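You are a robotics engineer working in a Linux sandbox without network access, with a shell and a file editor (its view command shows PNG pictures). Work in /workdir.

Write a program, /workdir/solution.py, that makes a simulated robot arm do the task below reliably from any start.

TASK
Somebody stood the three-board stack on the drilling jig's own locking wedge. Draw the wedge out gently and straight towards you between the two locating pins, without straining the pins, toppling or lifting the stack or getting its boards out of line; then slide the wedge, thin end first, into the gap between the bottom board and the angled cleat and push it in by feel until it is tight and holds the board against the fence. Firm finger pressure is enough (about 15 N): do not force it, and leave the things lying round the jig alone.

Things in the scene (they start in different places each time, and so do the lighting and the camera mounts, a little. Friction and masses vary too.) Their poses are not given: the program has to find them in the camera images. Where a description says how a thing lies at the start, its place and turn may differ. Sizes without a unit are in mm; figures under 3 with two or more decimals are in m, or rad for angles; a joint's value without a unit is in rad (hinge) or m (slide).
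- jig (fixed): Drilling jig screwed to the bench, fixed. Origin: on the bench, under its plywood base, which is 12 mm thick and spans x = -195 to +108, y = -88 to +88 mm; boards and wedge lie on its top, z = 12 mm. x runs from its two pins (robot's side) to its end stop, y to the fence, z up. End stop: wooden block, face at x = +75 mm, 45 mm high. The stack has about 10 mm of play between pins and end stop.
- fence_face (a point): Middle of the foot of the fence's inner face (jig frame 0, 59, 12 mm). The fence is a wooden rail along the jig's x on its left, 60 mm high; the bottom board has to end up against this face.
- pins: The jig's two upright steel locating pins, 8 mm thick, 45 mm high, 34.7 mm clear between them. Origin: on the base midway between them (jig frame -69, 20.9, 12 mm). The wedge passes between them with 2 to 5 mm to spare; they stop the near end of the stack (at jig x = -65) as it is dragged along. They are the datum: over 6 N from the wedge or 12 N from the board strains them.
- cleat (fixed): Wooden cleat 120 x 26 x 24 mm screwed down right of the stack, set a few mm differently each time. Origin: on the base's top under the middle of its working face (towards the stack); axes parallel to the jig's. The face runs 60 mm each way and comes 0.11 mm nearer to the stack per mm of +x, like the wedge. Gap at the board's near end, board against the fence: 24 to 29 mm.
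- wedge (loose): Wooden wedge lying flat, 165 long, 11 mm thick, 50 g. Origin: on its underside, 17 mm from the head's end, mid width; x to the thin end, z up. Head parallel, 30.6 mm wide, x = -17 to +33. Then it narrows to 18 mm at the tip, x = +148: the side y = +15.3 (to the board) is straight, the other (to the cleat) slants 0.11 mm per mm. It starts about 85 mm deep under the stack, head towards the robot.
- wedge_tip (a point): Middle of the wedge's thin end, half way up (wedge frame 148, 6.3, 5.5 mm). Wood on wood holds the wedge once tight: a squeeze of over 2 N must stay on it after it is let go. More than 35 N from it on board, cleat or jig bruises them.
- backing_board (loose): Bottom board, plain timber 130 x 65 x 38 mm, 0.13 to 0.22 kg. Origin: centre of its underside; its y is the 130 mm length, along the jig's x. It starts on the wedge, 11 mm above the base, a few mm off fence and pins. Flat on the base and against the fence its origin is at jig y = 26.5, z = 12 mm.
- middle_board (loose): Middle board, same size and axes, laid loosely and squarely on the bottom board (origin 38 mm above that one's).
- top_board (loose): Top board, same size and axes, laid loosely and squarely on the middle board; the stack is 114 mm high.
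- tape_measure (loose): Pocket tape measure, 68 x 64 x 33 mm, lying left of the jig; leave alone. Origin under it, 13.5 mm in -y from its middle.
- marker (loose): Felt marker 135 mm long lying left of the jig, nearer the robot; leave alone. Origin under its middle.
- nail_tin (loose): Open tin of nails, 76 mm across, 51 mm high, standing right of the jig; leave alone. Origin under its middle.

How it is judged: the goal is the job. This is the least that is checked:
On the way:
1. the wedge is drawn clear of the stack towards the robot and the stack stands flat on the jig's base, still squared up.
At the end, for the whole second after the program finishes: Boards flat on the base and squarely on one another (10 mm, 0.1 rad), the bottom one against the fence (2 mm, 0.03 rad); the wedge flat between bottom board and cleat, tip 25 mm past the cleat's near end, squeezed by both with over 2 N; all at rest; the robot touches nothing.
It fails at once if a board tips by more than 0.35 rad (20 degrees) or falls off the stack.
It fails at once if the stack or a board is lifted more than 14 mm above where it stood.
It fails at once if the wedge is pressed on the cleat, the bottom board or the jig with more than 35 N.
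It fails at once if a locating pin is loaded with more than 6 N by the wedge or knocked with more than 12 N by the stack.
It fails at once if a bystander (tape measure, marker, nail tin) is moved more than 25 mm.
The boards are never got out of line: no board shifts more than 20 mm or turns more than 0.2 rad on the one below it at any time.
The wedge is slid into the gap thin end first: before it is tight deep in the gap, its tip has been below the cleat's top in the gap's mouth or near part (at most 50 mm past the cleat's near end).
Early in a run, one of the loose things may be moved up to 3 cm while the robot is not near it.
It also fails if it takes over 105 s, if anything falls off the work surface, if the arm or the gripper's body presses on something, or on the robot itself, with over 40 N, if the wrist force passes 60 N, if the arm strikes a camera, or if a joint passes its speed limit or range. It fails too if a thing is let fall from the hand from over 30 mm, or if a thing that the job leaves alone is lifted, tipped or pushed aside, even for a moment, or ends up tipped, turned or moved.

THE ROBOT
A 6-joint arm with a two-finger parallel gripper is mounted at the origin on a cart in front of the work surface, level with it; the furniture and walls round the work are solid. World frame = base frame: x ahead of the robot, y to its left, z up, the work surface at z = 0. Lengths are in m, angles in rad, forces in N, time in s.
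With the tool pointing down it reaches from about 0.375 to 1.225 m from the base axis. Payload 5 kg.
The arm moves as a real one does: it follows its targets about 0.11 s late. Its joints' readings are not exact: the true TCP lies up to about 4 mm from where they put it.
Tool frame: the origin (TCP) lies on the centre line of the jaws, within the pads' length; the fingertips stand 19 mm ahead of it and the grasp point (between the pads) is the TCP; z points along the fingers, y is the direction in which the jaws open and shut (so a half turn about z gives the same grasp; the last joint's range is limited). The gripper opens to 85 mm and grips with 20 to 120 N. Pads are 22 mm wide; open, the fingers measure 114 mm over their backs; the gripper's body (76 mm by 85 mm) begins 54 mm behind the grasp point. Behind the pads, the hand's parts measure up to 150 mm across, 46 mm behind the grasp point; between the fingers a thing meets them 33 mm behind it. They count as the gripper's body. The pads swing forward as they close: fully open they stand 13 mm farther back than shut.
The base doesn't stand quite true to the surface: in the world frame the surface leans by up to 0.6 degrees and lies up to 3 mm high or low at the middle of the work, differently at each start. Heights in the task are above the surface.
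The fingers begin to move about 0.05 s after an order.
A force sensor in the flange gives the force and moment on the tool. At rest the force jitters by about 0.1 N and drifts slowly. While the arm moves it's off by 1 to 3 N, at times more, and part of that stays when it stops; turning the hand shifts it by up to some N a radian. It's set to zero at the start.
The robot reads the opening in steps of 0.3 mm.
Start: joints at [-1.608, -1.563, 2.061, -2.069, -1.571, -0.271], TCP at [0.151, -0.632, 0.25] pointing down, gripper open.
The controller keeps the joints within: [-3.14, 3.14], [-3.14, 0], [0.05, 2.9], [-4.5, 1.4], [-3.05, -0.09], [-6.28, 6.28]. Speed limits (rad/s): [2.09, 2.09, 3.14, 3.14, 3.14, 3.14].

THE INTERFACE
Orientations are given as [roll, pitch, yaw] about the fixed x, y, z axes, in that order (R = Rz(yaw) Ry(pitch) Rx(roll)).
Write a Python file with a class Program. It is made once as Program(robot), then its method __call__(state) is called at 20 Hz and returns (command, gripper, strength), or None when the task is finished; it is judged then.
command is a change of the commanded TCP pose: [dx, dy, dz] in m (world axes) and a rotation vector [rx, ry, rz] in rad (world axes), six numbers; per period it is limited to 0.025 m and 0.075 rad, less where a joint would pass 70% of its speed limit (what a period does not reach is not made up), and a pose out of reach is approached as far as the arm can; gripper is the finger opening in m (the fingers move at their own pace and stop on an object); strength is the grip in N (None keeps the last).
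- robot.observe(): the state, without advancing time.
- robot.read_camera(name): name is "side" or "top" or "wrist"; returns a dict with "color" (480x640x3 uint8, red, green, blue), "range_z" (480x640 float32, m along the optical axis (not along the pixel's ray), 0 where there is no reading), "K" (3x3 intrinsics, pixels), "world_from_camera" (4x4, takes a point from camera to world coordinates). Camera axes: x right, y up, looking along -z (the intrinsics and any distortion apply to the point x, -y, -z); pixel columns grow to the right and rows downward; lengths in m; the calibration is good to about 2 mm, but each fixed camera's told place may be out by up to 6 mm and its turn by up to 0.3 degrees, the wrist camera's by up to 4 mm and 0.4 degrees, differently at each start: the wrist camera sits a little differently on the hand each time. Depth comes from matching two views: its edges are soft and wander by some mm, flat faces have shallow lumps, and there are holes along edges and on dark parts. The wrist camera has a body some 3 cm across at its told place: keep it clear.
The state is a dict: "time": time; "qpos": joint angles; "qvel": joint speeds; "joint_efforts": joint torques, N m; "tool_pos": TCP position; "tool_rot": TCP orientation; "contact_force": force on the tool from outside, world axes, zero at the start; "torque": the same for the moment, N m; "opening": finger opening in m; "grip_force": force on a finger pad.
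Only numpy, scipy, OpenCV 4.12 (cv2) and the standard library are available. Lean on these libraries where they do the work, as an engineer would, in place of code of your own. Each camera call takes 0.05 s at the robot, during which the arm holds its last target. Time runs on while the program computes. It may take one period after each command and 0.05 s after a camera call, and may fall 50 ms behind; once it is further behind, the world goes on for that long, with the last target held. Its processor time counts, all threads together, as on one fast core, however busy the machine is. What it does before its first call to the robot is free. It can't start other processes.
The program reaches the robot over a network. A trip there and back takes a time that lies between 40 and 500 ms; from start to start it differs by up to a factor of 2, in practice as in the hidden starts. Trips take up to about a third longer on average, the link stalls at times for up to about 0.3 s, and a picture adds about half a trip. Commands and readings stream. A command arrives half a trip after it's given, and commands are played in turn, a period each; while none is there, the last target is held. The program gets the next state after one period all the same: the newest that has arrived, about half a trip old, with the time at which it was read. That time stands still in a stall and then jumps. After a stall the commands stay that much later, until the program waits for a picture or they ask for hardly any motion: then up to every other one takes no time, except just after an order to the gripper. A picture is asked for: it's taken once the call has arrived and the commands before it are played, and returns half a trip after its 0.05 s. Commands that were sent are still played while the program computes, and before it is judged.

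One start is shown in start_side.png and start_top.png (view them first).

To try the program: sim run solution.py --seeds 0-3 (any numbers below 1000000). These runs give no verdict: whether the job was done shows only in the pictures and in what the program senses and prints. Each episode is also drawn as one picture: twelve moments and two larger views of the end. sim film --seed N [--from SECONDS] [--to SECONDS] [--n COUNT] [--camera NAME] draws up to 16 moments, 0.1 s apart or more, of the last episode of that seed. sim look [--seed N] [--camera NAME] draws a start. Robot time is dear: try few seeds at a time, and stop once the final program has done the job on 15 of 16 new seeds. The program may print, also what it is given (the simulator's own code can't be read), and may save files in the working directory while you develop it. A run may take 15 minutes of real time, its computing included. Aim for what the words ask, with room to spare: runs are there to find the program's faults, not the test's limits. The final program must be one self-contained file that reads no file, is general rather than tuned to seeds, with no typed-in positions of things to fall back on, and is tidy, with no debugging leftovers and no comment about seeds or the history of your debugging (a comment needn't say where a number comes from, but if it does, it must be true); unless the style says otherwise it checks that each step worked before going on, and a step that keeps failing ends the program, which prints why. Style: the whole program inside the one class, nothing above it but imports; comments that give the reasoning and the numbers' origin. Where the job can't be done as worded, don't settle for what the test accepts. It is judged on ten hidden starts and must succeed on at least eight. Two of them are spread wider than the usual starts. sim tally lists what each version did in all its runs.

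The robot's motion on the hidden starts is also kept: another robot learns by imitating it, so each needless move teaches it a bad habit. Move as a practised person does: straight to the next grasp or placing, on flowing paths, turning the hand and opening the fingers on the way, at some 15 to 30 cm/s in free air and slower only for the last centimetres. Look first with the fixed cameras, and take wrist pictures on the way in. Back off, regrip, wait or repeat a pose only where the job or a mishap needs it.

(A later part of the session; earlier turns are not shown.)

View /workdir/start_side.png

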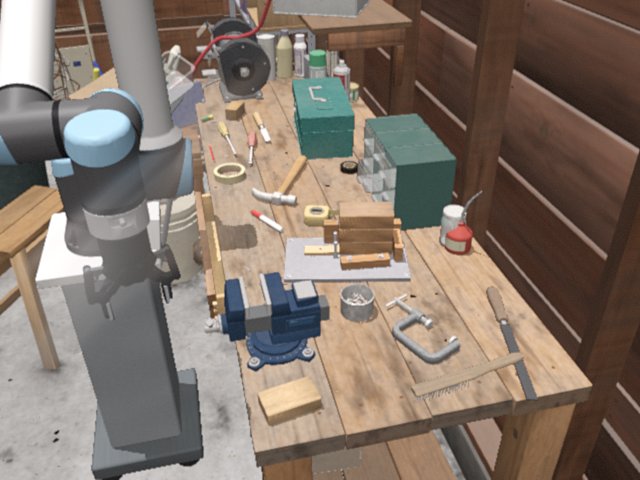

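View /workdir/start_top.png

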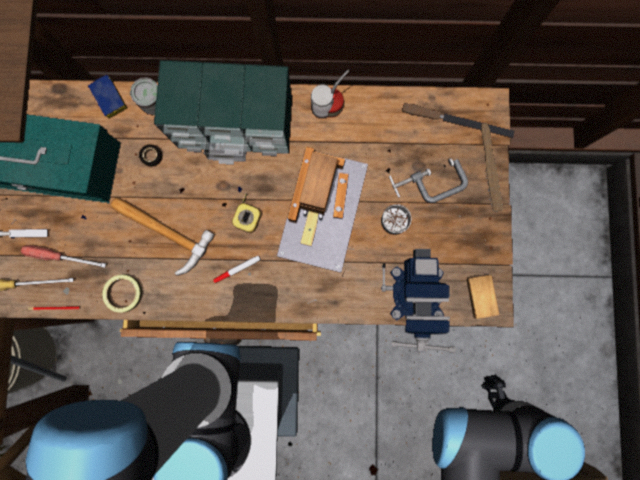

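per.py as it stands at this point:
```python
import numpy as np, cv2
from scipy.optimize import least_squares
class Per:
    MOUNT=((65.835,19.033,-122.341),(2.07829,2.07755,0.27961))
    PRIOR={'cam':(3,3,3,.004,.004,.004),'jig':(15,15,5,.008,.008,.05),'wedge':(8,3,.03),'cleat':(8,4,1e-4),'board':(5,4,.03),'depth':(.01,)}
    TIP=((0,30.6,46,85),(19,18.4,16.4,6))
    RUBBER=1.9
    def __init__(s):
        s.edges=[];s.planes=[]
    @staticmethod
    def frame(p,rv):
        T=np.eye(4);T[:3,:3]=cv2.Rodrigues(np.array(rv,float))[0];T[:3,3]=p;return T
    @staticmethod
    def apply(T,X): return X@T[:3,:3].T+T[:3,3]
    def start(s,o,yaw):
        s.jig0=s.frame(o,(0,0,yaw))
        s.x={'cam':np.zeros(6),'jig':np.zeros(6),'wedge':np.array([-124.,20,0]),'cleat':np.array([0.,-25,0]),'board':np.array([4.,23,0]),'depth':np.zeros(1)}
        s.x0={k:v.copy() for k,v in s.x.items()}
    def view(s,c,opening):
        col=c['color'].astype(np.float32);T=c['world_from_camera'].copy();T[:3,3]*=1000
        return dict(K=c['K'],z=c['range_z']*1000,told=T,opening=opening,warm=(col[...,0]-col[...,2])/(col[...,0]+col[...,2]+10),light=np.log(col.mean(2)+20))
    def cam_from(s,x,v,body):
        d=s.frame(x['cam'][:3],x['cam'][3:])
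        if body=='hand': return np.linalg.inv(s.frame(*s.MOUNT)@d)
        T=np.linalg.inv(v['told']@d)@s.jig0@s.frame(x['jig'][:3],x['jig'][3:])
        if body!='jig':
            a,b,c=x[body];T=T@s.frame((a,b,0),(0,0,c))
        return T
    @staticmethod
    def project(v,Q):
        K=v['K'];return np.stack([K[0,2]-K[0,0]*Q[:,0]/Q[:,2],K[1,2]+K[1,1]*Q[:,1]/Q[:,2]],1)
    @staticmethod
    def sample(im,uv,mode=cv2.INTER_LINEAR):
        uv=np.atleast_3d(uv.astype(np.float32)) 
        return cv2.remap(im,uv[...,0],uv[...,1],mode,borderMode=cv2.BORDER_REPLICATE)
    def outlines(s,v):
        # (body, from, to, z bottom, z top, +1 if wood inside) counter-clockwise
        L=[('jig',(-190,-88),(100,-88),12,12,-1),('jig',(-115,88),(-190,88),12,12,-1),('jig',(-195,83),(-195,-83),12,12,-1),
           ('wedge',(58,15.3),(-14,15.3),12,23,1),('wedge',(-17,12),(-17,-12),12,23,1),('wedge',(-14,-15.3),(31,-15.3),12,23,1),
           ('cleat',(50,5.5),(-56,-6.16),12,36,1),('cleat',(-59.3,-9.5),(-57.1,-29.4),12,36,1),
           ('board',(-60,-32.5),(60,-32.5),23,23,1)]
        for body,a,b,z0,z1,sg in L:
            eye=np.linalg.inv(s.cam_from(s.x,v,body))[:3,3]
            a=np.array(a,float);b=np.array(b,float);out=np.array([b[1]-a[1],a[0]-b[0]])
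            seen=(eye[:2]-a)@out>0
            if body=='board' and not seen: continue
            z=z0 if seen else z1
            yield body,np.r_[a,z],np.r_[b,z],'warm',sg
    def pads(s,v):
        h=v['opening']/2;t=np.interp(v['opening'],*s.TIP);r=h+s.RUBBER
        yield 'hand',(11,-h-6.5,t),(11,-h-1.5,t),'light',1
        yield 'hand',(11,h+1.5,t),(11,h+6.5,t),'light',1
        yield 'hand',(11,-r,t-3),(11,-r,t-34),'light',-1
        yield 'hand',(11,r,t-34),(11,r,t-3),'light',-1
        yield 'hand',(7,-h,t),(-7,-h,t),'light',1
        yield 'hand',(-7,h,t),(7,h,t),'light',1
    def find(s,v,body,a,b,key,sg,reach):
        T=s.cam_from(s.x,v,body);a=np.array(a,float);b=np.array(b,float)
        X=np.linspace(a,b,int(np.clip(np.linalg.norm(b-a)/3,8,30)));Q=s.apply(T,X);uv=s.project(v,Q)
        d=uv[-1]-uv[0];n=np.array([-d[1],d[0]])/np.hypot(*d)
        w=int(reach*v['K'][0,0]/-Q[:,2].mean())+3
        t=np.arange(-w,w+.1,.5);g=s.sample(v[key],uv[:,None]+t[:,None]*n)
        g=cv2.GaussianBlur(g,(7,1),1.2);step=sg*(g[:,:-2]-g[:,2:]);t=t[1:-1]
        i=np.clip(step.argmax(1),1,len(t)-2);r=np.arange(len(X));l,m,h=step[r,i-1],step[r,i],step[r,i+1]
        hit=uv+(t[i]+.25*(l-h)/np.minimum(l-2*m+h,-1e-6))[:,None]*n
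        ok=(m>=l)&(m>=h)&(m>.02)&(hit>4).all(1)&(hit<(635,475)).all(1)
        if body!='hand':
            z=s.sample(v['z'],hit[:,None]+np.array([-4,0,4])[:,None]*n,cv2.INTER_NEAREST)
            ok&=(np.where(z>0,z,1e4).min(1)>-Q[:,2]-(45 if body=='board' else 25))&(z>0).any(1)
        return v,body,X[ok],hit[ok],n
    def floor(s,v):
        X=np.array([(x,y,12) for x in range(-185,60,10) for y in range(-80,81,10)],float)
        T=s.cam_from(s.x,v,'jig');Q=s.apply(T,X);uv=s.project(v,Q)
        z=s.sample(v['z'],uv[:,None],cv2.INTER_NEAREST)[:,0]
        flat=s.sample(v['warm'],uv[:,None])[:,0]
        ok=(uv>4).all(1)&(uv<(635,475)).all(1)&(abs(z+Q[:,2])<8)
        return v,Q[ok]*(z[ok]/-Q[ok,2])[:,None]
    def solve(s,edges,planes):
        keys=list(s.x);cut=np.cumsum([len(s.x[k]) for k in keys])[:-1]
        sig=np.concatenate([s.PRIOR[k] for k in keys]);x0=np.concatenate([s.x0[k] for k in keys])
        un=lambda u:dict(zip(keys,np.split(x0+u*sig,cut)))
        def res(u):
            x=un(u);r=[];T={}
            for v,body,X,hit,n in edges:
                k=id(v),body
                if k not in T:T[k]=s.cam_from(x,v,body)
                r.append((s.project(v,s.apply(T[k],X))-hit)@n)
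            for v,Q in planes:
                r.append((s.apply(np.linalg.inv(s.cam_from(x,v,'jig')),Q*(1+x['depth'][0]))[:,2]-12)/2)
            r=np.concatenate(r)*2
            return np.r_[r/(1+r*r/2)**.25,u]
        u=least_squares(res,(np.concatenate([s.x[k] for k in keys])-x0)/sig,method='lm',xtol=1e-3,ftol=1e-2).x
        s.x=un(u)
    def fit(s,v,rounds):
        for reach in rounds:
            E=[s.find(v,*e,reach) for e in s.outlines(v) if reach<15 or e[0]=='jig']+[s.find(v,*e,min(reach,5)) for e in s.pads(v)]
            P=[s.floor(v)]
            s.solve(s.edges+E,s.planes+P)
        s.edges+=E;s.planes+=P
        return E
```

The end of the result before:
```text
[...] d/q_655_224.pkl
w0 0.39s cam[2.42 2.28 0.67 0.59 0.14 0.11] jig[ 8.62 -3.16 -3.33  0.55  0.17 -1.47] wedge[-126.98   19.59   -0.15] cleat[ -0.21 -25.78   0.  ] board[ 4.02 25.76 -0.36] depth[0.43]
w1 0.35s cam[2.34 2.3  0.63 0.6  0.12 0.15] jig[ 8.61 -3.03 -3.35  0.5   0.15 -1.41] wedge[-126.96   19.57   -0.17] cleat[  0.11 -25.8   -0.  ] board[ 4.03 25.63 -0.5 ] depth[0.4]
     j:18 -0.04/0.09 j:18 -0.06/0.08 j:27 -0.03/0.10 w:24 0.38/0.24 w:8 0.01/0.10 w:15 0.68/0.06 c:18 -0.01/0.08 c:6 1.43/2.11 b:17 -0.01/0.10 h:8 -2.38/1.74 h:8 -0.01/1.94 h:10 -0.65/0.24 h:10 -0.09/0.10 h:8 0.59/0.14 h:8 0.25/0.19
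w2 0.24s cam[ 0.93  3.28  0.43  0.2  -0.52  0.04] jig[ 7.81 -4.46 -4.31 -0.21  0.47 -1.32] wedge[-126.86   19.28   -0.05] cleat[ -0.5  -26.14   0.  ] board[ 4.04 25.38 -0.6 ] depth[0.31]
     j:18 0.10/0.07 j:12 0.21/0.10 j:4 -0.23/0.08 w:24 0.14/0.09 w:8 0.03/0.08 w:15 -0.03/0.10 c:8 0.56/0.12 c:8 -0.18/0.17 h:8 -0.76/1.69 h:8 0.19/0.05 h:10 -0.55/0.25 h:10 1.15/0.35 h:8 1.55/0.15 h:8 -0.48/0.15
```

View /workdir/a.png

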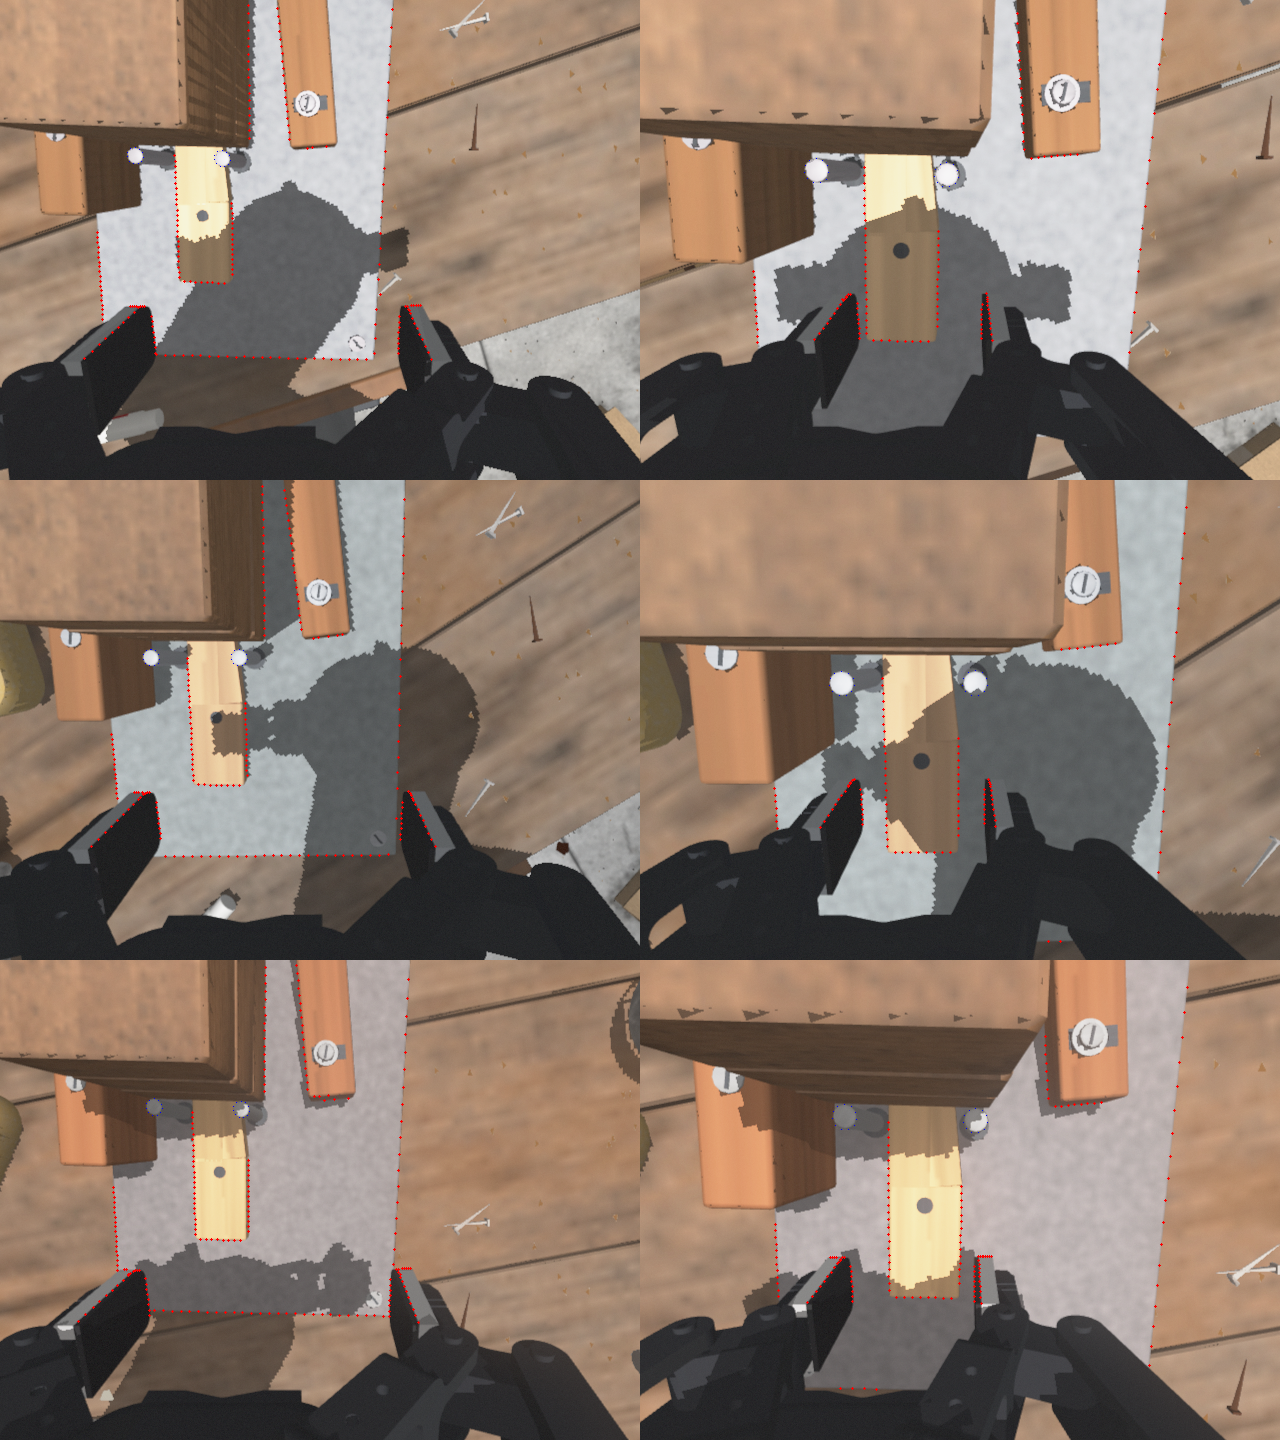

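```bash
cd /workdir; cat > g.py <<'E'
from per import *
import pickle,glob,time
np.set_printoptions(precision=2,suppress=True,linewidth=200)
class P2(Per):
    def pads(s,v):
        h=v['opening']/2;t=np.interp(v['opening'],*s.TIP);r=h+s.RUBBER
        yield 'hand',(11,-h-6.5,t),(11,-h-4,t),'light',1
        yield 'hand',(11,h+4,t),(11,h+6.5,t),'light',1
        yield 'hand',(11,-r,t-3),(11,-r,t-34),'light',-1
        yield 'hand',(11,r,t-34),(11,r,t-3),'light',-1
        yield 'hand',(7,-h,t),(-7,-h,t),'light',1
        yield 'hand',(-7,h,t),(7,h,t),'light',1
        yield 'hand',(-11,-h,t-4),(-11,-h,t-20),'light',1
    def outlines(s,v):
        for e in Per.outlines(s,v):
            if v['opening']>40 or e[0]=='jig': yield e
S=[]
for f in sorted(glob.glob('d/q_*')):
    D=pickle.load(open(f,'rb'));p=P2();p.start(D['jig'][0]*1000,D['jig'][1]);S.append(p);p.tag=[]
    for j,k in enumerate(('w1','w2','w3')):
        v=p.view(D[k],D[k]['st']['opening']*1000);v['j']=j
        E=p.fit(v,(22,8,2,.6) if k=='w1' else (2,.6))
        p.tag+=[-1]*(len(E)-7)+list(range(7))
keys=list(p.x);cut=np.cumsum([len(p.x[k]) for k in keys])[:-1];sig=np.concatenate([p.PRIOR[k] for k in keys]);N=len(sig)
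names='k1 rubber inner dt85 dt46 dt30 tilt85 tilt46 tilt30 wedgew xr xb'.split();gs=np.array([.1,1,1,1,1,.01,.02,.02,.02,1,1,1])
def res(U,rep=False):
    g=U[-len(gs):]*gs;r=[];R={}
    for i,p in enumerate(S):
        x=dict(zip(keys,np.split(np.concatenate([p.x0[k] for k in keys])+U[i*N:i*N+N]*sig,cut)))
        if rep: print(*[f'{a}{np.where(np.array(p.PRIOR[a])<.1,x[a]*(57.3 if a!="depth" else 100),x[a])}' for a in x])
        for tg,(v,b,X,hit,n) in zip(p.tag,p.edges):
            X=X.copy()
            if tg>=0:
                t=np.interp(v['opening'],*p.TIP);sg=np.sign(X[:,1])
                X[:,1]+=sg*((g[1] if tg in(2,3) else g[2])+g[6+v['j']]*(t-X[:,2]));X[:,2]+=g[3+v['j']]
                if tg in (2,3):X[:,0]+=g[10]*0
                if tg==6:X[:,0]+=g[11]
            if b=='wedge': X[:,1]+=np.sign(X[:,1])*g[9]
            c=v['K'][:2,2];q=p.project(v,p.apply(p.cam_from(x,v,b),X))-c;q=c+q*(1+g[0]*(q**2).sum(1,keepdims=True)/405**2)
            r.append((q-hit)@n)
            if rep and len(X):R.setdefault((v['j'],b,tg),[]).append(round(np.median(r[-1]),2))
        for v,Q in p.planes:
            r2=(Q[:,:2]**2).sum(1)/Q[:,2]**2;Q=Q.copy();Q[:,:2]/=(1+g[0]*r2)[:,None]
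            r.append((p.apply(np.linalg.inv(p.cam_from(x,v,'jig')),Q*(1+x['depth'][0]))[:,2]-12)/2)
    if rep:
        print(dict(zip(names,g.round(4).tolist())))
        for k in R:print(k,np.array(R[k]))
    r=np.concatenate(r)*2
    return np.r_[r/(1+r*r/2)**.35,U]
U=np.r_[np.concatenate([(np.concatenate([p.x[k]-p.x0[k] for k in keys]))/sig for p in S]),gs*0]
U=least_squares(res,U,method='lm',ftol=1e-5).x;res(U,True)
E
python3 g.py
```

```text
cam[-2.3   1.29 -2.98  0.3  -0.7   0.01] jig[ 2.25  7.65 -6.65  0.21 -0.48 -1.74] wedge[-125.4    19.34    0.24] cleat[ -1.53 -26.11  -0.  ] board[ 3.98 25.06  0.35] depth[0.24]
cam[-3.61  2.61  0.19  0.41 -0.74  0.03] jig[-5.52  1.86  0.55  0.11  0.17  0.2 ] wedge[-126.93   20.95   -0.29] cleat[  1.37 -23.67  -0.  ] board[ 4.01 23.6  -0.55] depth[0.37]
cam[-2.09  3.75 -0.04  0.33 -0.37  0.34] jig[-2.28 -1.76 -4.97  0.2   0.1  -0.7 ] wedge[-129.52   20.52   -0.09] cleat[  0.5  -24.58  -0.  ] board[ 3.99 25.31  0.05] depth[0.27]
cam[ 0.82  2.74 -1.31  0.28 -0.59 -0.05] jig[ 7.51 -4.9  -5.44 -0.26  0.39 -1.45] wedge[-126.97   19.31    0.07] cleat[ -0.7  -26.08   0.  ] board[ 4.04 25.46 -0.49] depth[0.13]
{'k1': -0.0087, 'rubber': -0.3739, 'inner': -0.3637, 'dt85': -0.5426, 'dt46': -0.2852, 'dt30': -0.0001, 'tilt85': -0.0001, 'tilt46': 0.0003, 'tilt30': -0.0039, 'wedgew': -0.1517, 'xr': 0.0, 'xb': 0.75}
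(0, 'jig', -1) [-0.09 -0.09 -0.05  0.08 -0.1   0.01  0.02 -0.11  0.09  0.03 -0.03  0.03]
(0, 'wedge', -1) [ 0.03  0.25  0.36 -0.    0.    0.42  0.02  0.17  0.42  0.12  0.07  0.64]
(0, 'cleat', -1) [-0.09  0.62  0.01  0.64  0.01  0.72 -0.15  0.24]
(0, 'board', -1) [-0.01 -0.02 -0.02 -0.01]
(0, 'hand', 0) [-0.41 -3.55 -0.31 -0.24]
(0, 'hand', 1) [-0.09  0.49  0.15]
(0, 'hand', 2) [-0.37  0.02 -0.18 -0.23]
(0, 'hand', 3) [-0.08 -0.03 -0.1  -0.04]
(0, 'hand', 4) [3.52 0.37 3.52 3.69]
(0, 'hand', 5) [ 0.12 -0.79  0.13 -0.21]
(0, 'hand', 6) [0.21 0.3  0.11 0.07]
(1, 'jig', -1) [ 0.16  0.13 -0.05  0.2  -0.77  0.07  0.04 -0.72  0.13  0.11 -0.8 ]
(1, 'wedge', -1) [ 0.03 -0.19 -0.13  0.01 -0.11 -0.26 -0.12 -0.15 -0.29 -0.1  -0.05 -0.35]
(1, 'cleat', -1) [ 0.03 -0.09 -0.14 -0.16  0.33 -0.2 ]
(1, 'hand', 2) [-0.09 -0.03 -0.04 -0.06]
(1, 'hand', 3) [0.04 0.3  0.08 0.13]
(1, 'hand', 4) [2.16 0.04 1.82 2.19]
(1, 'hand', 5) [-1.34 -1.42 -1.4  -1.44]
(1, 'hand', 6) [-0.1  -0.19 -0.38 -0.03]
(2, 'jig', -1) [ 0.04  0.05  0.04  0.13  0.1   0.02  0.08  0.08 -0.02 -0.06  0.09  0.02]
(2, 'hand', 0) [ 3.45 -0.48 -0.39]
(2, 'hand', 2) [-0.12 -0.12 -0.08 -0.08]
(2, 'hand', 3) [0.16 0.22 0.11 0.26]
(2, 'hand', 4) [ 1.6  -0.02  1.69  1.6 ]
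(2, 'hand', 5) [-0.04 -0.62  0.01  1.68]
(2, 'hand', 6) [-0.09 -0.42 -0.05 -0.07]
(1, 'hand', 0) [-0.02 -0.45]
(1, 'hand', 1) [-0.13  0.14]
(2, 'hand', 1) [0.08]
```

```bash
cd /workdir; python3 - <<'E'
s=open('g.py').read()
s=s.replace("yield 'hand',(7,-h,t),(-7,-h,t)","yield 'hand',(7,-h,t-1.5),(-7,-h,t-1.5)").replace("yield 'hand',(-7,h,t),(7,h,t)","yield 'hand',(-7,h,t-1.5),(7,h,t-1.5)")
s=s.replace("    def outlines(s,v):","""    def find(s,v,body,a,b,key,sg,reach):
        if body=='hand' and a[0]!=b[0]: reach=max(reach,2)
        return Per.find(s,v,body,a,b,key,sg,reach)
    def outlines(s,v):""")
s=s.replace("xr xb'","xr xb z45 y45 f cx cy'").replace("1,1,1])\ndef","1,1,1,3,1,.01,4,4])\ndef")
s=s.replace("if tg==6:","if tg in (4,5):X[:,2]+=g[12];X[:,1]+=sg*g[13]\n                if tg==6:")
s=s.replace("q=c+q*(1+g[0]","q=c+g[15:17]+q*(1+g[14]+g[0]").replace("Q[:,:2]/=(1+g[0]*r2)[:,None]","Q[:,:2]-=g[15:17]*[1,-1]/405.7*-Q[:,2:];Q[:,:2]/=(1+g[14]+g[0]*r2)[:,None]")
s+='''
ims=[]
for p in S[:3]:
    row=[]
    for j,(ul,ur) in enumerate(((70,385),(140,330))):
        v=[e[0] for e in p.edges if e[0]['j']==j][0]
        im=cv2.cvtColor(np.clip((v['light']-3.4)*130,0,255).astype(np.uint8),cv2.COLOR_GRAY2BGR);im=cv2.resize(im,None,fx=4,fy=4,interpolation=cv2.INTER_CUBIC)
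        for e in p.edges:
            if e[0] is v and e[1]=='hand':
                for q in e[3]: cv2.circle(im,tuple(np.round(q*4+1.5).astype(int)),1,(0,0,255),-1)
        row+=[im[1140:1640,ul*4:ul*4+400],im[1140:1640,ur*4:ur*4+240]]
    ims.append(np.hstack(row))
cv2.imwrite('a.png',np.vstack(ims))
'''
open('g.py','w').write(s)
E
python3 g.py
```

View /workdir/a.png

```text
cam[-2.56  1.01 -5.11  0.32 -0.51  0.06] jig[ 1.59  8.06 -8.84  0.39 -0.49 -1.71] wedge[-125.39   19.3     0.26] cleat[ -1.54 -26.08   0.  ] board[ 3.97 25.11  0.37] depth[0.37]
cam[-3.84  2.92 -3.93  0.42 -0.58  0.03] jig[-5.95  2.   -3.82  0.26  0.18  0.19] wedge[-126.93   20.96   -0.27] cleat[  1.36 -23.59   0.  ] board[ 4.01 23.66 -0.53] depth[0.51]
cam[-2.37  3.46 -2.24  0.34 -0.19  0.39] jig[-2.97 -1.37 -7.32  0.39  0.1  -0.68] wedge[-129.52   20.5    -0.06] cleat[  0.48 -24.47  -0.  ] board[ 3.99 25.39  0.08] depth[0.42]
cam[ 0.53  2.48 -3.52  0.29 -0.41 -0.02] jig[ 6.84 -4.54 -7.81 -0.09  0.39 -1.44] wedge[-126.97   19.3     0.09] cleat[ -0.71 -26.01   0.  ] board[ 4.03 25.53 -0.47] depth[0.27]
{'k1': -0.0083, 'rubber': -0.7888, 'inner': -0.2372, 'dt85': -0.1562, 'dt46': -0.2581, 'dt30': -0.0003, 'tilt85': -0.0094, 'tilt46': 0.0017, 'tilt30': 0.0024, 'wedgew': -0.1339, 'xr': 0.0, 'xb': 0.1006, 'z45': 5.5789, 'y45': 0.0388, 'f': 0.0013, 'cx': -1.2793, 'cy': -0.1173}
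(0, 'jig', -1) [-0.11 -0.04 -0.09  0.01 -0.04 -0.03  0.02 -0.05  0.06  0.03 -0.   -0.  ]
(0, 'wedge', -1) [-0.02  0.2   0.4   0.02 -0.01  0.4  -0.01  0.11  0.46  0.08  0.03  0.65]
(0, 'cleat', -1) [-0.17  0.58  0.    0.62  0.01  0.69 -0.18  0.22]
(0, 'board', -1) [-0.01 -0.02 -0.02 -0.01]
(0, 'hand', 0) [0.22 0.08 0.55 0.03]
(0, 'hand', 1) [-0.3   0.02]
(0, 'hand', 2) [-0.06  0.2   0.21 -0.07]
(0, 'hand', 3) [ 0.24  0.12 -0.1   0.19]
(0, 'hand', 4) [-0.1  -0.13  0.01 -0.  ]
(0, 'hand', 5) [-0.25  0.    0.12 -0.17]
(0, 'hand', 6) [ 0.07  0.14  0.07 -0.14]
(1, 'jig', -1) [ 0.13  0.3  -0.01  0.22 -0.71  0.04  0.2  -0.6   0.14  0.22 -0.7 ]
(1, 'wedge', -1) [ 0.05 -0.16 -0.14 -0.   -0.07 -0.24 -0.07 -0.12 -0.33 -0.09 -0.04 -0.37]
(1, 'cleat', -1) [ 0.11 -0.09 -0.14 -0.14  0.5  -0.18]
(1, 'hand', 2) [-0.02 -0.02 -0.07  0.02]
(1, 'hand', 3) [-0.04 -0.06  0.05 -0.01]
(1, 'hand', 4) [0.35 0.12 0.05 0.25]
(1, 'hand', 5) [-0.49 -0.55 -0.53 -0.47]
(1, 'hand', 6) [-0.01 -0.08 -0.28 -0.01]
(2, 'jig', -1) [ 0.09 -0.03  0.06  0.12  0.04  0.03  0.17  0.05  0.    0.    0.02  0.05]
(2, 'hand', 0) [ 3.41 -0.57 -0.44]
(2, 'hand', 2) [-0.1  -0.06 -0.14 -0.09]
(2, 'hand', 3) [ 0.03 -0.22 -0.04  0.03]
(2, 'hand', 4) [0.17 0.1  0.32 0.08]
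(2, 'hand', 5) [1.15 0.22 1.29 3.28]
(2, 'hand', 6) [ 0.11 -0.13  0.18  0.08]
(1, 'hand', 0) [-0.12 -0.5 ]
(1, 'hand', 1) [-0.04  0.21]
(2, 'hand', 1) [0.12]
```

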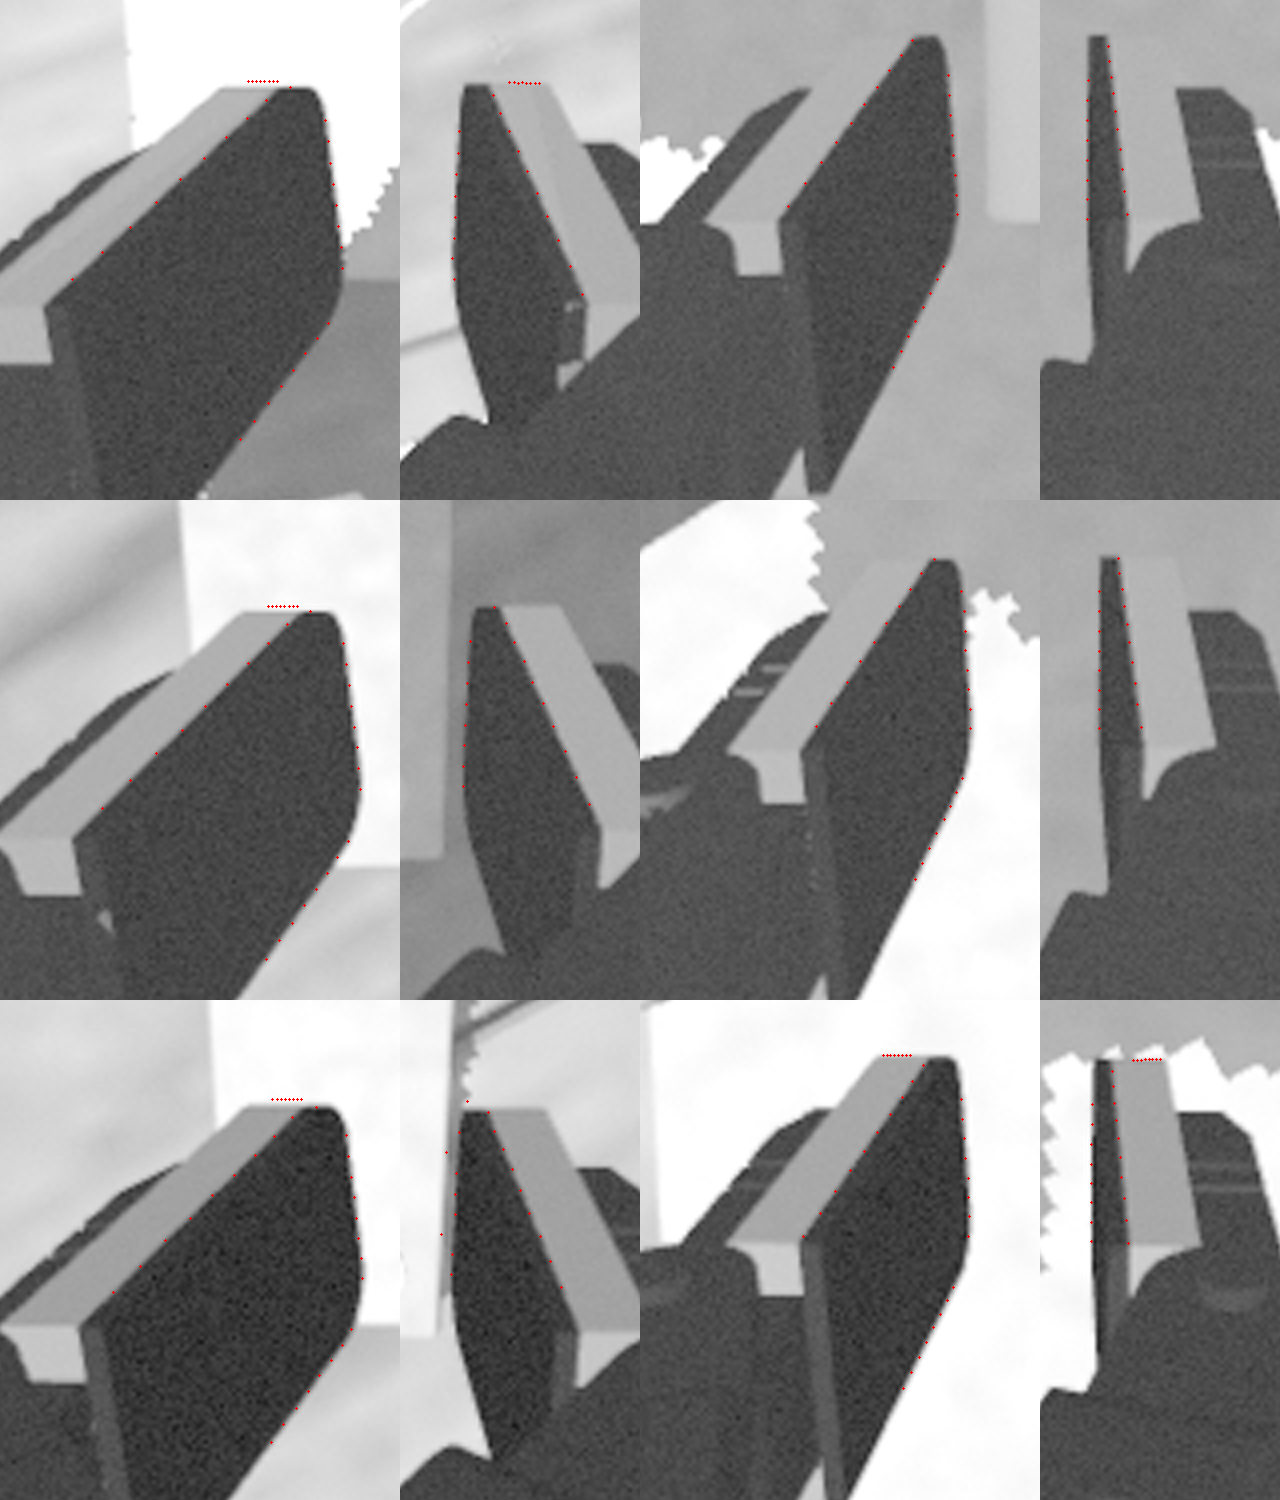

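```bash
cd /workdir; cat > solution.py <<'E'
import cv2
import numpy as np
from scipy.interpolate import BPoly
from scipy.optimize import least_squares
from scipy.spatial.transform import Rotation


class Program:
    class Failed(Exception):
        pass

    DT = 0.05
    BASE_Z = 12.0
    TIP_X = 148.0
    TAPER = 0.11
    HALF_HEAD = 15.3
    BOARD_FACE_Y = -6.0
    PIN_X = -69.0
    MOUNT = ((65.835, 19.033, -122.341), (2.07829, 2.07755, 0.27961))
    PAD_TIP = ((30.6, 46.0, 85.0), (18.4, 16.3, 6.0))
    PRIOR = {"camera": (3, 3, 3, .005, .005, .005), "jig": (15, 15, 5, .008, .008, .05),
             "wedge": (10, 3, .03), "nudge": (.2, 2, .02), "cleat": (8, 4), "board": (4, .03), "depth": (.01,)}
    TILT = np.radians(6)
    GRIP_X = 8.0
    PAD_CLEAR = 2.0
    AJAR = 44.0
    GRIP_N = 40.0
    PUSH_N = 15.0

    def __init__(self, robot):
        self.robot = robot
        self.opening = 85.0
        self.steps = self.job()

    def __call__(self, state):
        self.state = state
        try:
            command = next(self.steps, None)
        except self.Failed as why:
            print("Stopped:", why)
            return None
        return None if command is None else (command, self.opening / 1000, self.GRIP_N)

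    def note(self, *a):
        pass

    # ---- geometry
    @staticmethod
    def frame(position, turn=(0, 0, 0)):
        T = np.eye(4)
        T[:3, :3] = cv2.Rodrigues(np.array(turn, float))[0]
        T[:3, 3] = position
        return T

    @staticmethod
    def apply(T, points):
        return points @ T[:3, :3].T + T[:3, 3]

    @staticmethod
    def turn_between(A, B):
        return Rotation.from_matrix(B[:3, :3] @ A[:3, :3].T).as_rotvec()

    def tool(self):
        return self.frame(self.state["tool_pos"] * 1000, Rotation.from_euler("xyz", self.state["tool_rot"]).as_rotvec())

    def hand_at(self, position):
        return self.frame(position, (0, -self.TILT, 0)) @ self.frame((0, 0, 0), (np.pi, 0, 0))

    def picture(self, name):
        shot = self.robot.read_camera(name)
        self.state = self.robot.observe()
        pose = np.array(shot["world_from_camera"], float)
        pose[:3, 3] *= 1000
        return {"K": shot["K"], "depth": shot["range_z"] * 1000, "color": shot["color"], "told": pose,
                "opening": self.state["opening"] * 1000}

    # ---- top camera
    def find_stack(self):
        view = self.picture("top")
        K, depth, eye = view["K"], view["depth"], view["told"][:3, 3]
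        v, u = np.indices(depth.shape, dtype=np.float32)
        rays = np.dstack([(u - K[0, 2]) / K[0, 0], (K[1, 2] - v) / K[1, 1], -np.ones_like(u)])
        offsets = (rays * depth[..., None]) @ view["told"][:3, :3].T
        z = offsets[..., 2] + eye[2]
        bench = np.median(z[abs(z) < 35])
        points = eye + offsets * eye[2] / (eye[2] - bench)
        high = ((points[..., 2] > 105) & (points[..., 2] < 160)).astype(np.uint8)
        count, labels, stats, _ = cv2.connectedComponentsWithStats(cv2.morphologyEx(high, cv2.MORPH_CLOSE, np.ones((3, 3))))
        best, found = 30.0, None
        for i in np.flatnonzero((stats[:, 4] > 500) & (stats[:, 4] < 3000)):
            top = points[(labels == i) & (high > 0)]
            top = top[abs(top[:, 2] - np.median(top[:, 2])) < 14]
            centre = top.mean(0)
            spread, axes = np.linalg.eigh(np.cov(top.T))
            size = np.sqrt(12 * spread)
            misfit = abs(size[2] - 130) + abs(size[1] - 65) + size[0] / 2
            if misfit < best:
                along = axes[:, 2] * np.sign(axes[:2, 2] @ centre[:2])
                best, found = misfit, (centre, np.arctan2(along[1], along[0]), np.arccos(abs(axes[2, 0])))
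        self.note("stack", best, found)
        return found

    # ---- wrist camera
    def jig(self, x=None):
        x = x or self.model
        return self.rough_jig @ self.frame(x["jig"][:3], x["jig"][3:])

    def in_jig(self, x, body):
        if body in ("wedge", "held"):
            px, py, yaw = x["wedge"] + (body == "held") * x["nudge"]
        elif body == "cleat":
            px, py, yaw = *x["cleat"], 0
        elif body == "board":
            px, py, yaw = 0, *x["board"]
        else:
            return np.eye(4)
        return self.frame((px, py, self.BASE_Z), (0, 0, yaw))

    def seen_from(self, x, view, bodies):
        slip = np.linalg.inv(self.frame(x["camera"][:3], x["camera"][3:]))
        jig = slip @ view["from_world"] @ self.jig(x)
        return {b: slip @ self.camera_from_hand if b == "hand" else jig @ self.in_jig(x, b) for b in bodies}

    @staticmethod
    def project(view, points):
        K = view["K"]
        return K[:2, 2] + points[:, :2] / points[:, 2:] * (-K[0, 0], K[1, 1])

    @staticmethod
    def sample(image, pixels, mode=cv2.INTER_LINEAR):
        return cv2.remap(image, pixels.astype(np.float32), None, mode, borderMode=cv2.BORDER_REPLICATE)

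    def outlines(self, view, bodies):
        sides = {"jig": (12, 12, [((-190, -88), (100, -88)), ((-115, 88), (-190, 88)), ((-195, 83), (-195, -83))]),
                 "wedge": (0, 11, [((58, 15.3), (-14, 15.3)), ((-17, 12), (-17, -12)), ((-14, -15.3), (31, -15.3))]),
                 "cleat": (0, 24, [((50, 5.5), (-56, -6.16)), ((-59.3, -9.5), (-57.1, -29.4))]),
                 "board": (11, 11, [((-55, -32.5), (60, -32.5))])}
        sides["held"] = (0, 11, [((58, 15.3), (22, 15.3)), ((-17, 8), (-17, -8)), ((21, -15.3), (32, -15.3)),
                                 ((34, -15.19), (49, -13.54))])
        for body, T in self.seen_from(self.model, view, bodies).items():
            if body == "hand":
                h, tip = view["opening"] / 2 - .25, np.interp(view["opening"], *self.PAD_TIP)
                for a, b in (((11, -h - 1.5, tip - 35), (11, -h - 1.5, tip - 8)), ((11, h + 1.5, tip - 8), (11, h + 1.5, tip - 35)),
                             ((6, -h, tip), (-6, -h, tip)), ((-6, h, tip), (6, h, tip)),
                             ((-11, -h, tip - 8), (-11, -h, tip - 24)),
                             ((11, -h - 1, tip - 4.1), (11, -h, tip - 4.1)), ((11, h, tip - 4.1), (11, h + 1, tip - 4.1))):
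                    yield body, T, np.array(a), np.array(b)
                continue
            low, high, lines = sides[body]
            eye = np.linalg.inv(T)[:2, 3]
            for a, b in lines:
                facing = (eye - a) @ (b[1] - a[1], a[0] - b[0]) > 0
                z = low if facing else high
                if facing or body != "board":
                    yield body, T, np.r_[a, z], np.r_[b, z]

    def find_edge(self, view, body, T, a, b, reach):
        points = np.linspace(a, b, int(np.clip(np.linalg.norm(b - a) / 2, 4, 30)))
        seen = self.apply(T, points)
        pixels = self.project(view, seen)
        du, dv = pixels[-1] - pixels[0]
        normal = np.array([-dv, du]) / np.hypot(du, dv)
        if body == "hand":
            image, reach = view["light"], min(reach, 6)
        else:
            image = view["warm"]
        span = 2 + int(reach * view["K"][0, 0] / -seen[:, 2].mean())
        t = np.arange(-span, span + .1, .5)
        profile = cv2.GaussianBlur(self.sample(image, pixels[:, None] + t[:, None] * normal), (7, 1), 1.2)
        step = (profile[:, :-2] - profile[:, 2:]) * (-1 if body == "jig" else 1)
        i = np.clip(step.argmax(1), 1, step.shape[1] - 2)
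        before, peak, after = (step[np.arange(len(i)), i + k] for k in (-1, 0, 1))
        shift = t[i + 1] + .25 * (before - after) / np.minimum(before - 2 * peak + after, -1e-6)
        hits = pixels + shift[:, None] * normal
        good = (peak >= np.maximum(before, after)) & (peak > .02) & (hits > 4).all(1) & (hits < (635, 475)).all(1)
        if body != "hand":
            depth = self.sample(view["depth"], hits[:, None] + np.outer((-4, 0, 4), normal), cv2.INTER_NEAREST)
            nearest = np.where(depth > 0, depth, np.inf).min(1)
            good &= np.isfinite(nearest) & (nearest > -seen[:, 2] - (45 if body == "board" else 25))
        return body, points[good], hits[good], normal

    def base_points(self, view):
        grid = np.mgrid[-185:60:12, -80:81:10, 12:13].reshape(3, -1).T
        seen = self.apply(self.seen_from(self.model, view, ["jig"])["jig"], grid)
        pixels = self.project(view, seen)
        depth = self.sample(view["depth"], pixels[:, None], cv2.INTER_NEAREST)[:, 0]
        good = (pixels > 4).all(1) & (pixels < (635, 475)).all(1) & (abs(depth + seen[:, 2]) < 7)
        return seen[good] * (depth[good] / -seen[good, 2])[:, None]

    def misfits(self, x, view):
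        T = self.seen_from(x, view, view["bodies"])
        edges = [(self.project(view, self.apply(T[body], points)) - hits) @ normal
                 for body, points, hits, normal in view["edges"]]
        heights = (view["base"] * (1 + x["depth"][0]) - T["jig"][:3, 3]) @ T["jig"][:3, 2] - self.BASE_Z
        return edges + [heights / 2]

    def refine(self):
        names = list(self.PRIOR)
        cuts = np.cumsum([len(self.PRIOR[k]) for k in names])[:-1]
        sigma, guess, now = (np.concatenate([d[k] for k in names]) for d in (self.PRIOR, self.guess, self.model))

        def unpack(u):
            return dict(zip(names, np.split(guess + u * sigma, cuts)))

        def residuals(u):
            x = unpack(u)
            r = 2 * np.concatenate([m for view in self.views for m in self.misfits(x, view)])
            return np.r_[r / (1 + r * r / 2) ** .3, u]

        self.model = unpack(least_squares(residuals, (now - guess) / sigma, method="lm", ftol=.02).x)

    def look(self, rounds):
        view = self.picture("wrist")
        red, green, blue = cv2.split(view["color"].astype(np.float32))
        view["warm"] = (red - blue) / (red + blue + 10)
        view["light"] = np.log(np.minimum(green, 70) + 20)
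        view["from_world"] = np.linalg.inv(view["told"])
        self.views.append(view)
        for reach, bodies in rounds:
            view["bodies"] = bodies
            view["edges"] = [self.find_edge(view, *line, reach) for line in self.outlines(view, bodies)]
            view["base"] = self.base_points(view)
            self.refine()
        support = dict.fromkeys(view["bodies"], 0)
        for edge, misfit in zip(view["edges"], self.misfits(self.model, view)):
            support[edge[0]] += int((abs(misfit) < 1.2).sum())
        self.note("look", support, self.model)
        return support

    # ---- motion
    def command(self, pose):
        change = np.r_[(pose[:3, 3] - self.target[:3, 3]) / 1000, self.turn_between(self.target, pose)]
        self.target = pose
        return change

    def hold(self, seconds):
        for _ in range(round(seconds / self.DT)):
            yield np.zeros(6)

    def glide(self, goal, speed, via=(), gentle=False):
        start = self.target
        knots = np.array([start[:3, 3], *via, goal[:3, 3]])
        curve = BPoly(knots[:, None], [0, 1])(np.linspace(0, 1, 100))
        arc = np.r_[0, np.cumsum(np.linalg.norm(np.diff(curve, axis=0), axis=1))] + np.arange(100) * 1e-9
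        turn = self.turn_between(start, goal)
        count = max(int(1.5 * arc[-1] / speed / self.DT), 6)
        for u in np.arange(1, count + 1) / count:
            share = 1 - (1 - u) ** 3 * (1 + 3 * u) if gentle else u * u * (3 - 2 * u)
            pose = self.frame((0, 0, 0), turn * share) @ start
            pose[:3, 3] = [np.interp(share * arc[-1], arc, c) for c in curve.T]
            yield self.command(pose)

    def force(self):
        return self.jig()[:3, :3].T @ (self.state["contact_force"] - self.tare)

    def carrying(self, tip_x, y, lift, yaw=0.0):
        tip = self.frame((tip_x - self.TIP_X, y, self.BASE_Z), (0, 0, yaw)) @ self.frame((self.TIP_X, 0, 0), (0, lift / self.TIP_X, 0))
        return self.jig() @ tip @ self.frame((-self.TIP_X, 0, 0)) @ self.hand_in_wedge

    def tip_now(self):
        wedge = np.linalg.inv(self.jig()) @ self.tool() @ np.linalg.inv(self.hand_in_wedge)
        return self.apply(wedge, np.array([self.TIP_X, 0, 0]))

    # ---- job
    def job(self):
        self.target = self.tool()
        self.camera_from_hand = np.linalg.inv(self.frame(*self.MOUNT))
        yield from self.approach()
        yield from self.grasp()
        yield from self.draw()
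        yield from self.to_mouth()
        yield from self.push_in()
        yield from self.let_go()

    def approach(self):
        self.stack = self.find_stack()
        if self.stack is None:
            raise self.Failed("no stack")
        centre, yaw, _ = self.stack
        self.rough_jig = self.frame((*centre[:2], 0), (0, 0, yaw)) @ self.frame((-4, -24, 0))
        self.guess = {k: np.zeros(len(v)) for k, v in self.PRIOR.items()}
        self.guess.update(wedge=np.array([-126., 20, 0]), cleat=np.array([0., -25]), board=np.array([24., 0]))
        self.model, self.views = dict(self.guess), []
        lookout = self.jig() @ self.hand_at((-128, -22, 120))
        over = (self.target[:3, 3] + 2 * lookout[:3, 3]) / 3
        over[2] = self.target[2, 3]
        yield from self.glide(lookout, 300, [over])
        everything = ["jig", "hand", "wedge", "cleat", "board"]
        self.look([(22, ["jig", "hand"]), (9, everything), (1.2, everything)])

    def grasp(self):
        tip = self.PAD_TIP[1][0]
        height = self.PAD_CLEAR + tip * np.cos(self.TILT) + 11 * np.sin(self.TILT)
        goal = self.jig() @ self.in_jig(self.model, "wedge") @ self.hand_at((self.GRIP_X - tip * np.sin(self.TILT), 0, height))
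        self.opening = self.AJAR
        yield from self.glide(goal, 150, [goal[:3, 3] + (0, 0, 70), goal[:3, 3] + (0, 0, 45)], gentle=True)
        yield from self.hold(.1)
        self.tare = self.state["contact_force"]
        self.opening = 24.0
        yield from self.hold(.45)
        self.look([(2.5, ["jig", "cleat", "held"]), (1, ["jig", "cleat", "held"])])
        self.hand_in_wedge = np.linalg.inv(self.jig() @ self.in_jig(self.model, "held")) @ self.target
        self.note("grip", self.state["opening"], self.state["grip_force"], self.force(), self.hand_in_wedge[:3, 3])

    def draw(self):
        x, y, yaw = self.model["wedge"] + self.model["nudge"]
        start, end = x + self.TIP_X, self.PIN_X - 3
        tip = start
        while tip > end:
            speed = np.interp(start - tip, (0, 3, 28, 45, start - end - 15, start - end), (8, 20, 25, 50, 50, 25))
            tip -= speed * self.DT
            done = min((start - tip) / 40, 1)
            yield self.command(self.carrying(tip, y, 1.5 * done, yaw * (1 - done)))
        self.lane = y

    def to_mouth(self):
        cx, cy = self.model["cleat"]
        self.mouth_x = cx - 60
        board = self.model["board"][0] - 32.5 - 65 * self.model["board"][1]
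        cleat = cy - 60 * self.TAPER
        self.entry_y = (board - self.HALF_HEAD + cleat + 2.7) / 2
        self.note("mouth", board - cleat)
        back = self.PIN_X - 9
        via = [self.carrying(back - 1, self.lane, 1.5)[:3, 3], self.carrying(back - 1, self.lane - 8, 1.5)[:3, 3]]
        yield from self.glide(self.carrying(back, self.entry_y, 1.5), 90, via)
        yield from self.hold(.1)
        after = self.find_stack()
        self.note("moved", self.jig()[:3, :3].T @ (after[0] - self.stack[0]), after[1] - self.stack[1], after[2])
        self.tip = back

    def push_in(self):
        cx, cy = self.model["cleat"]
        home_y = self.BOARD_FACE_Y - self.HALF_HEAD
        home_x = cx + (home_y - 2.7 - cy) / self.TAPER
        self.note("home", home_x)
        self.tare = self.state["contact_force"]
        tip, speed = self.tip, 0.0
        for _ in range(600):
            push = -self.force()[0]
            if push > self.PUSH_N - 1:
                break
            at = self.tip_now()[0]
            lead = np.interp(push, (3, self.PUSH_N), (2.5, .8))
            limit = max(at + lead, home_x - 12)
            wanted = np.interp(tip, (self.mouth_x + 3, self.mouth_x + 15, home_x - 25, home_x - 12), (20, 45, 45, 8))
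            speed = min(wanted, speed + 6)
            tip = max(tip, min(tip + speed * self.DT, limit))
            y = np.interp(tip, (self.mouth_x + 5, home_x, home_x + 30), (self.entry_y, home_y, home_y + 1.5))
            lift = np.interp(tip, (self.mouth_x, home_x - 12), (1.5, .8))
            yield self.command(self.carrying(tip, y, lift))
        self.note("tight", push, at - home_x)

    def let_go(self):
        yield from self.hold(.3)
        self.opening = self.AJAR
        yield from self.hold(.35)
        goal = self.target.copy()
        goal[:3, 3] += self.jig()[:3, :3] @ (-20, -5, 85)
        yield from self.glide(goal, 150, [self.target[:3, 3] + (0, 0, 40)])
E
cat > devtail.py <<'E'


import pickle as _pk, time as _t, os as _os
_Base=Program
class Program(_Base):
    def __init__(s,robot):
        _Base.__init__(s,robot);s.L=[];s.pics=[];s.phase='';s.notes=[]
        np.set_printoptions(precision=3,suppress=True,linewidth=250,legacy='1.25')
    def note(s,*a):
        s.notes.append(a);print('%.2f'%s.state['time'],*[{k:(v if not hasattr(v,'shape') else np.where(np.array(s.PRIOR[k])<.1,v*57.3,v).round(2).tolist()) for k,v in x.items()} if isinstance(x,dict) else x for x in a])
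    def picture(s,name):
        v=_Base.picture(s,name);s.pics.append((name,dict(v),s.state));return v
    def __call__(s,st):
        out=_Base.__call__(s,st)
        g=s.steps;ph=g.gi_yieldfrom.__name__ if g.gi_yieldfrom else 'end'
        row=dict(st,phase=ph,target=s.target.copy())
        if hasattr(s,'hand_in_wedge'):
            J=s.jig()[:3,:3].T;row['tip']=s.tip_now();row['f']=J@st['contact_force'];row['m']=J@st['torque']
            row['ctip']=s.apply(np.linalg.inv(s.jig())@s.target@np.linalg.inv(s.hand_in_wedge),np.array([148.,0,0]))
        s.L.append(row)
        if out is None:
            s.picture('wrist');s.picture('side');s.picture('top')
            n='d/r_%d_%d.pkl'%(s.rough_jig[0,3],-s.rough_jig[1,3]);print(n,'max elbow',max(r['qpos'][2] for r in s.L))
            _pk.dump(dict(L=s.L,pics=s.pics,notes=s.notes,model=s.model,rough=s.rough_jig,guess=s.guess),open(n,'wb'))
        return out
E
cat > dev.sh <<'E'
cat solution.py devtail.py $2 > dev.py; sim run dev.py --seeds $1
E
cat > t2.py <<'E'
import pickle,glob,time,numpy as np,cv2
exec(open('solution.py').read()+open('devtail.py').read())
for f in sorted(glob.glob('d/q_*')):
    D=pickle.load(open(f,'rb'))
    class Rb:
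        def read_camera(s,n): s.c=D[{'top':'top','wrist':'w0'}[n]];return s.c
        def observe(s): return s.c['st']
    p=Program(Rb());p.state=D['top']['st'];p.target=p.tool();p.camera_from_hand=np.linalg.inv(p.frame(*p.MOUNT))
    t=time.time();list(p.approach());print(time.time()-t)
    v=p.views[0];print(' '.join('%s%d:%.2f'%(e[0][0],len(m),np.median(m)) for e,m in zip(v['edges'],p.misfits(p.model,v))))
E
OMP_NUM_THREADS=1 python3 t2.py
```

```text
0.22 stack 11.414977905802111 (array([ 538.182, -191.394,  135.304]), -0.33969249788805395, 0.017389532434300352)
3.42 look {'jig': 69, 'hand': 54, 'wedge': 63, 'cleat': 26, 'board': 18} {'camera': [-1.17, 1.3, -1.85, -0.11, -0.19, -0.08], 'jig': [0.93, 10.48, -6.52, 0.85, 0.01, -1.23], 'wedge': [-125.09, 19.81, -0.06], 'nudge': [0.0, 0.0, 0.0], 'cleat': [-0.87, -25.75], 'board': [25.3, 0.26], 'depth': [0.29]}
0.2989006042480469
j22:-0.03 j24:-0.05 j24:-0.02 h13:-0.29 h13:-0.08 h6:-0.11 h6:-0.56 h8:-0.41 h4:0.08 h4:0.35 w30:0.41 w12:-0.07 w22:0.40 c19:0.02 c7:-0.02 b18:0.02
0.15 stack 10.200252023310917 (array([ 590.135, -193.656,  135.472]), -0.5819924334279234, 0.021398228048593582)
3.18 look {'jig': 65, 'hand': 54, 'wedge': 64, 'cleat': 24, 'board': 20} {'camera': [-2.61, 3.23, -0.55, -0.05, -0.36, -0.18], 'jig': [-6.71, 3.92, -1.39, 0.47, 0.73, 0.39], 'wedge': [-126.96, 21.27, -0.57], 'nudge': [0.0, 0.0, 0.0], 'cleat': [1.85, -23.56], 'board': [23.72, -0.61], 'depth': [0.34]}
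0.23436284065246582
j22:-0.07 j17:-0.03 j26:0.00 h13:-0.38 h13:-0.08 h6:-0.26 h6:-0.36 h8:-0.91 h4:0.21 h4:0.32 w30:0.59 w12:0.01 w22:0.51 c20:-0.02 c4:0.01 b20:-0.00
0.21 stack 14.7813415632649 (array([ 655.976, -237.098,  136.16 ]), -0.5384133291927925, 0.025585569039353412)
3.41 look {'jig': 66, 'hand': 54, 'wedge': 64, 'cleat': 25, 'board': 20} {'camera': [-1.24, 3.62, 1.15, -0.04, 0.02, 0.23], 'jig': [-3.55, 0.88, -4.77, 0.58, 0.54, -0.47], 'wedge': [-129.54, 20.84, -0.2], 'nudge': [0.0, 0.0, 0.0], 'cleat': [1.02, -24.38], 'board': [25.57, -0.04], 'depth': [0.29]}
0.2421855926513672
j22:-0.04 j18:-0.05 j26:0.02 h13:-0.30 h13:-0.08 h6:-0.10 h6:-0.45 h8:-0.93 h4:0.09 h4:0.20 w30:0.59 w12:-0.04 w22:0.41 c20:0.02 c5:-0.01 b20:0.02
0.17 stack 12.07405319950366 (array([ 663.653, -203.86 ,  133.852]), -0.20265400197717107, 0.022914847826194608)
3.27 look {'jig': 67, 'hand': 51, 'wedge': 64, 'cleat': 27, 'board': 17} {'camera': [2.08, 2.34, 0.01, 0.1, -0.02, -0.11], 'jig': [6.31, -1.86, -4.78, 0.35, 0.62, -1.06], 'wedge': [-126.93, 19.67, -0.26], 'nudge': [0.0, 0.0, 0.0], 'cleat': [-0.24, -25.79], 'board': [25.76, -0.32], 'depth': [0.24]}
0.28934669494628906
j18:-0.06 j22:-0.06 j27:-0.01 h13:-0.19 h13:-0.12 h6:-0.05 h6:-0.53 h8:-1.16 h4:-0.02 h4:0.51 w30:0.46 w12:-0.03 w22:0.58 c17:-0.03 c10:-0.01 b17:0.07
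```

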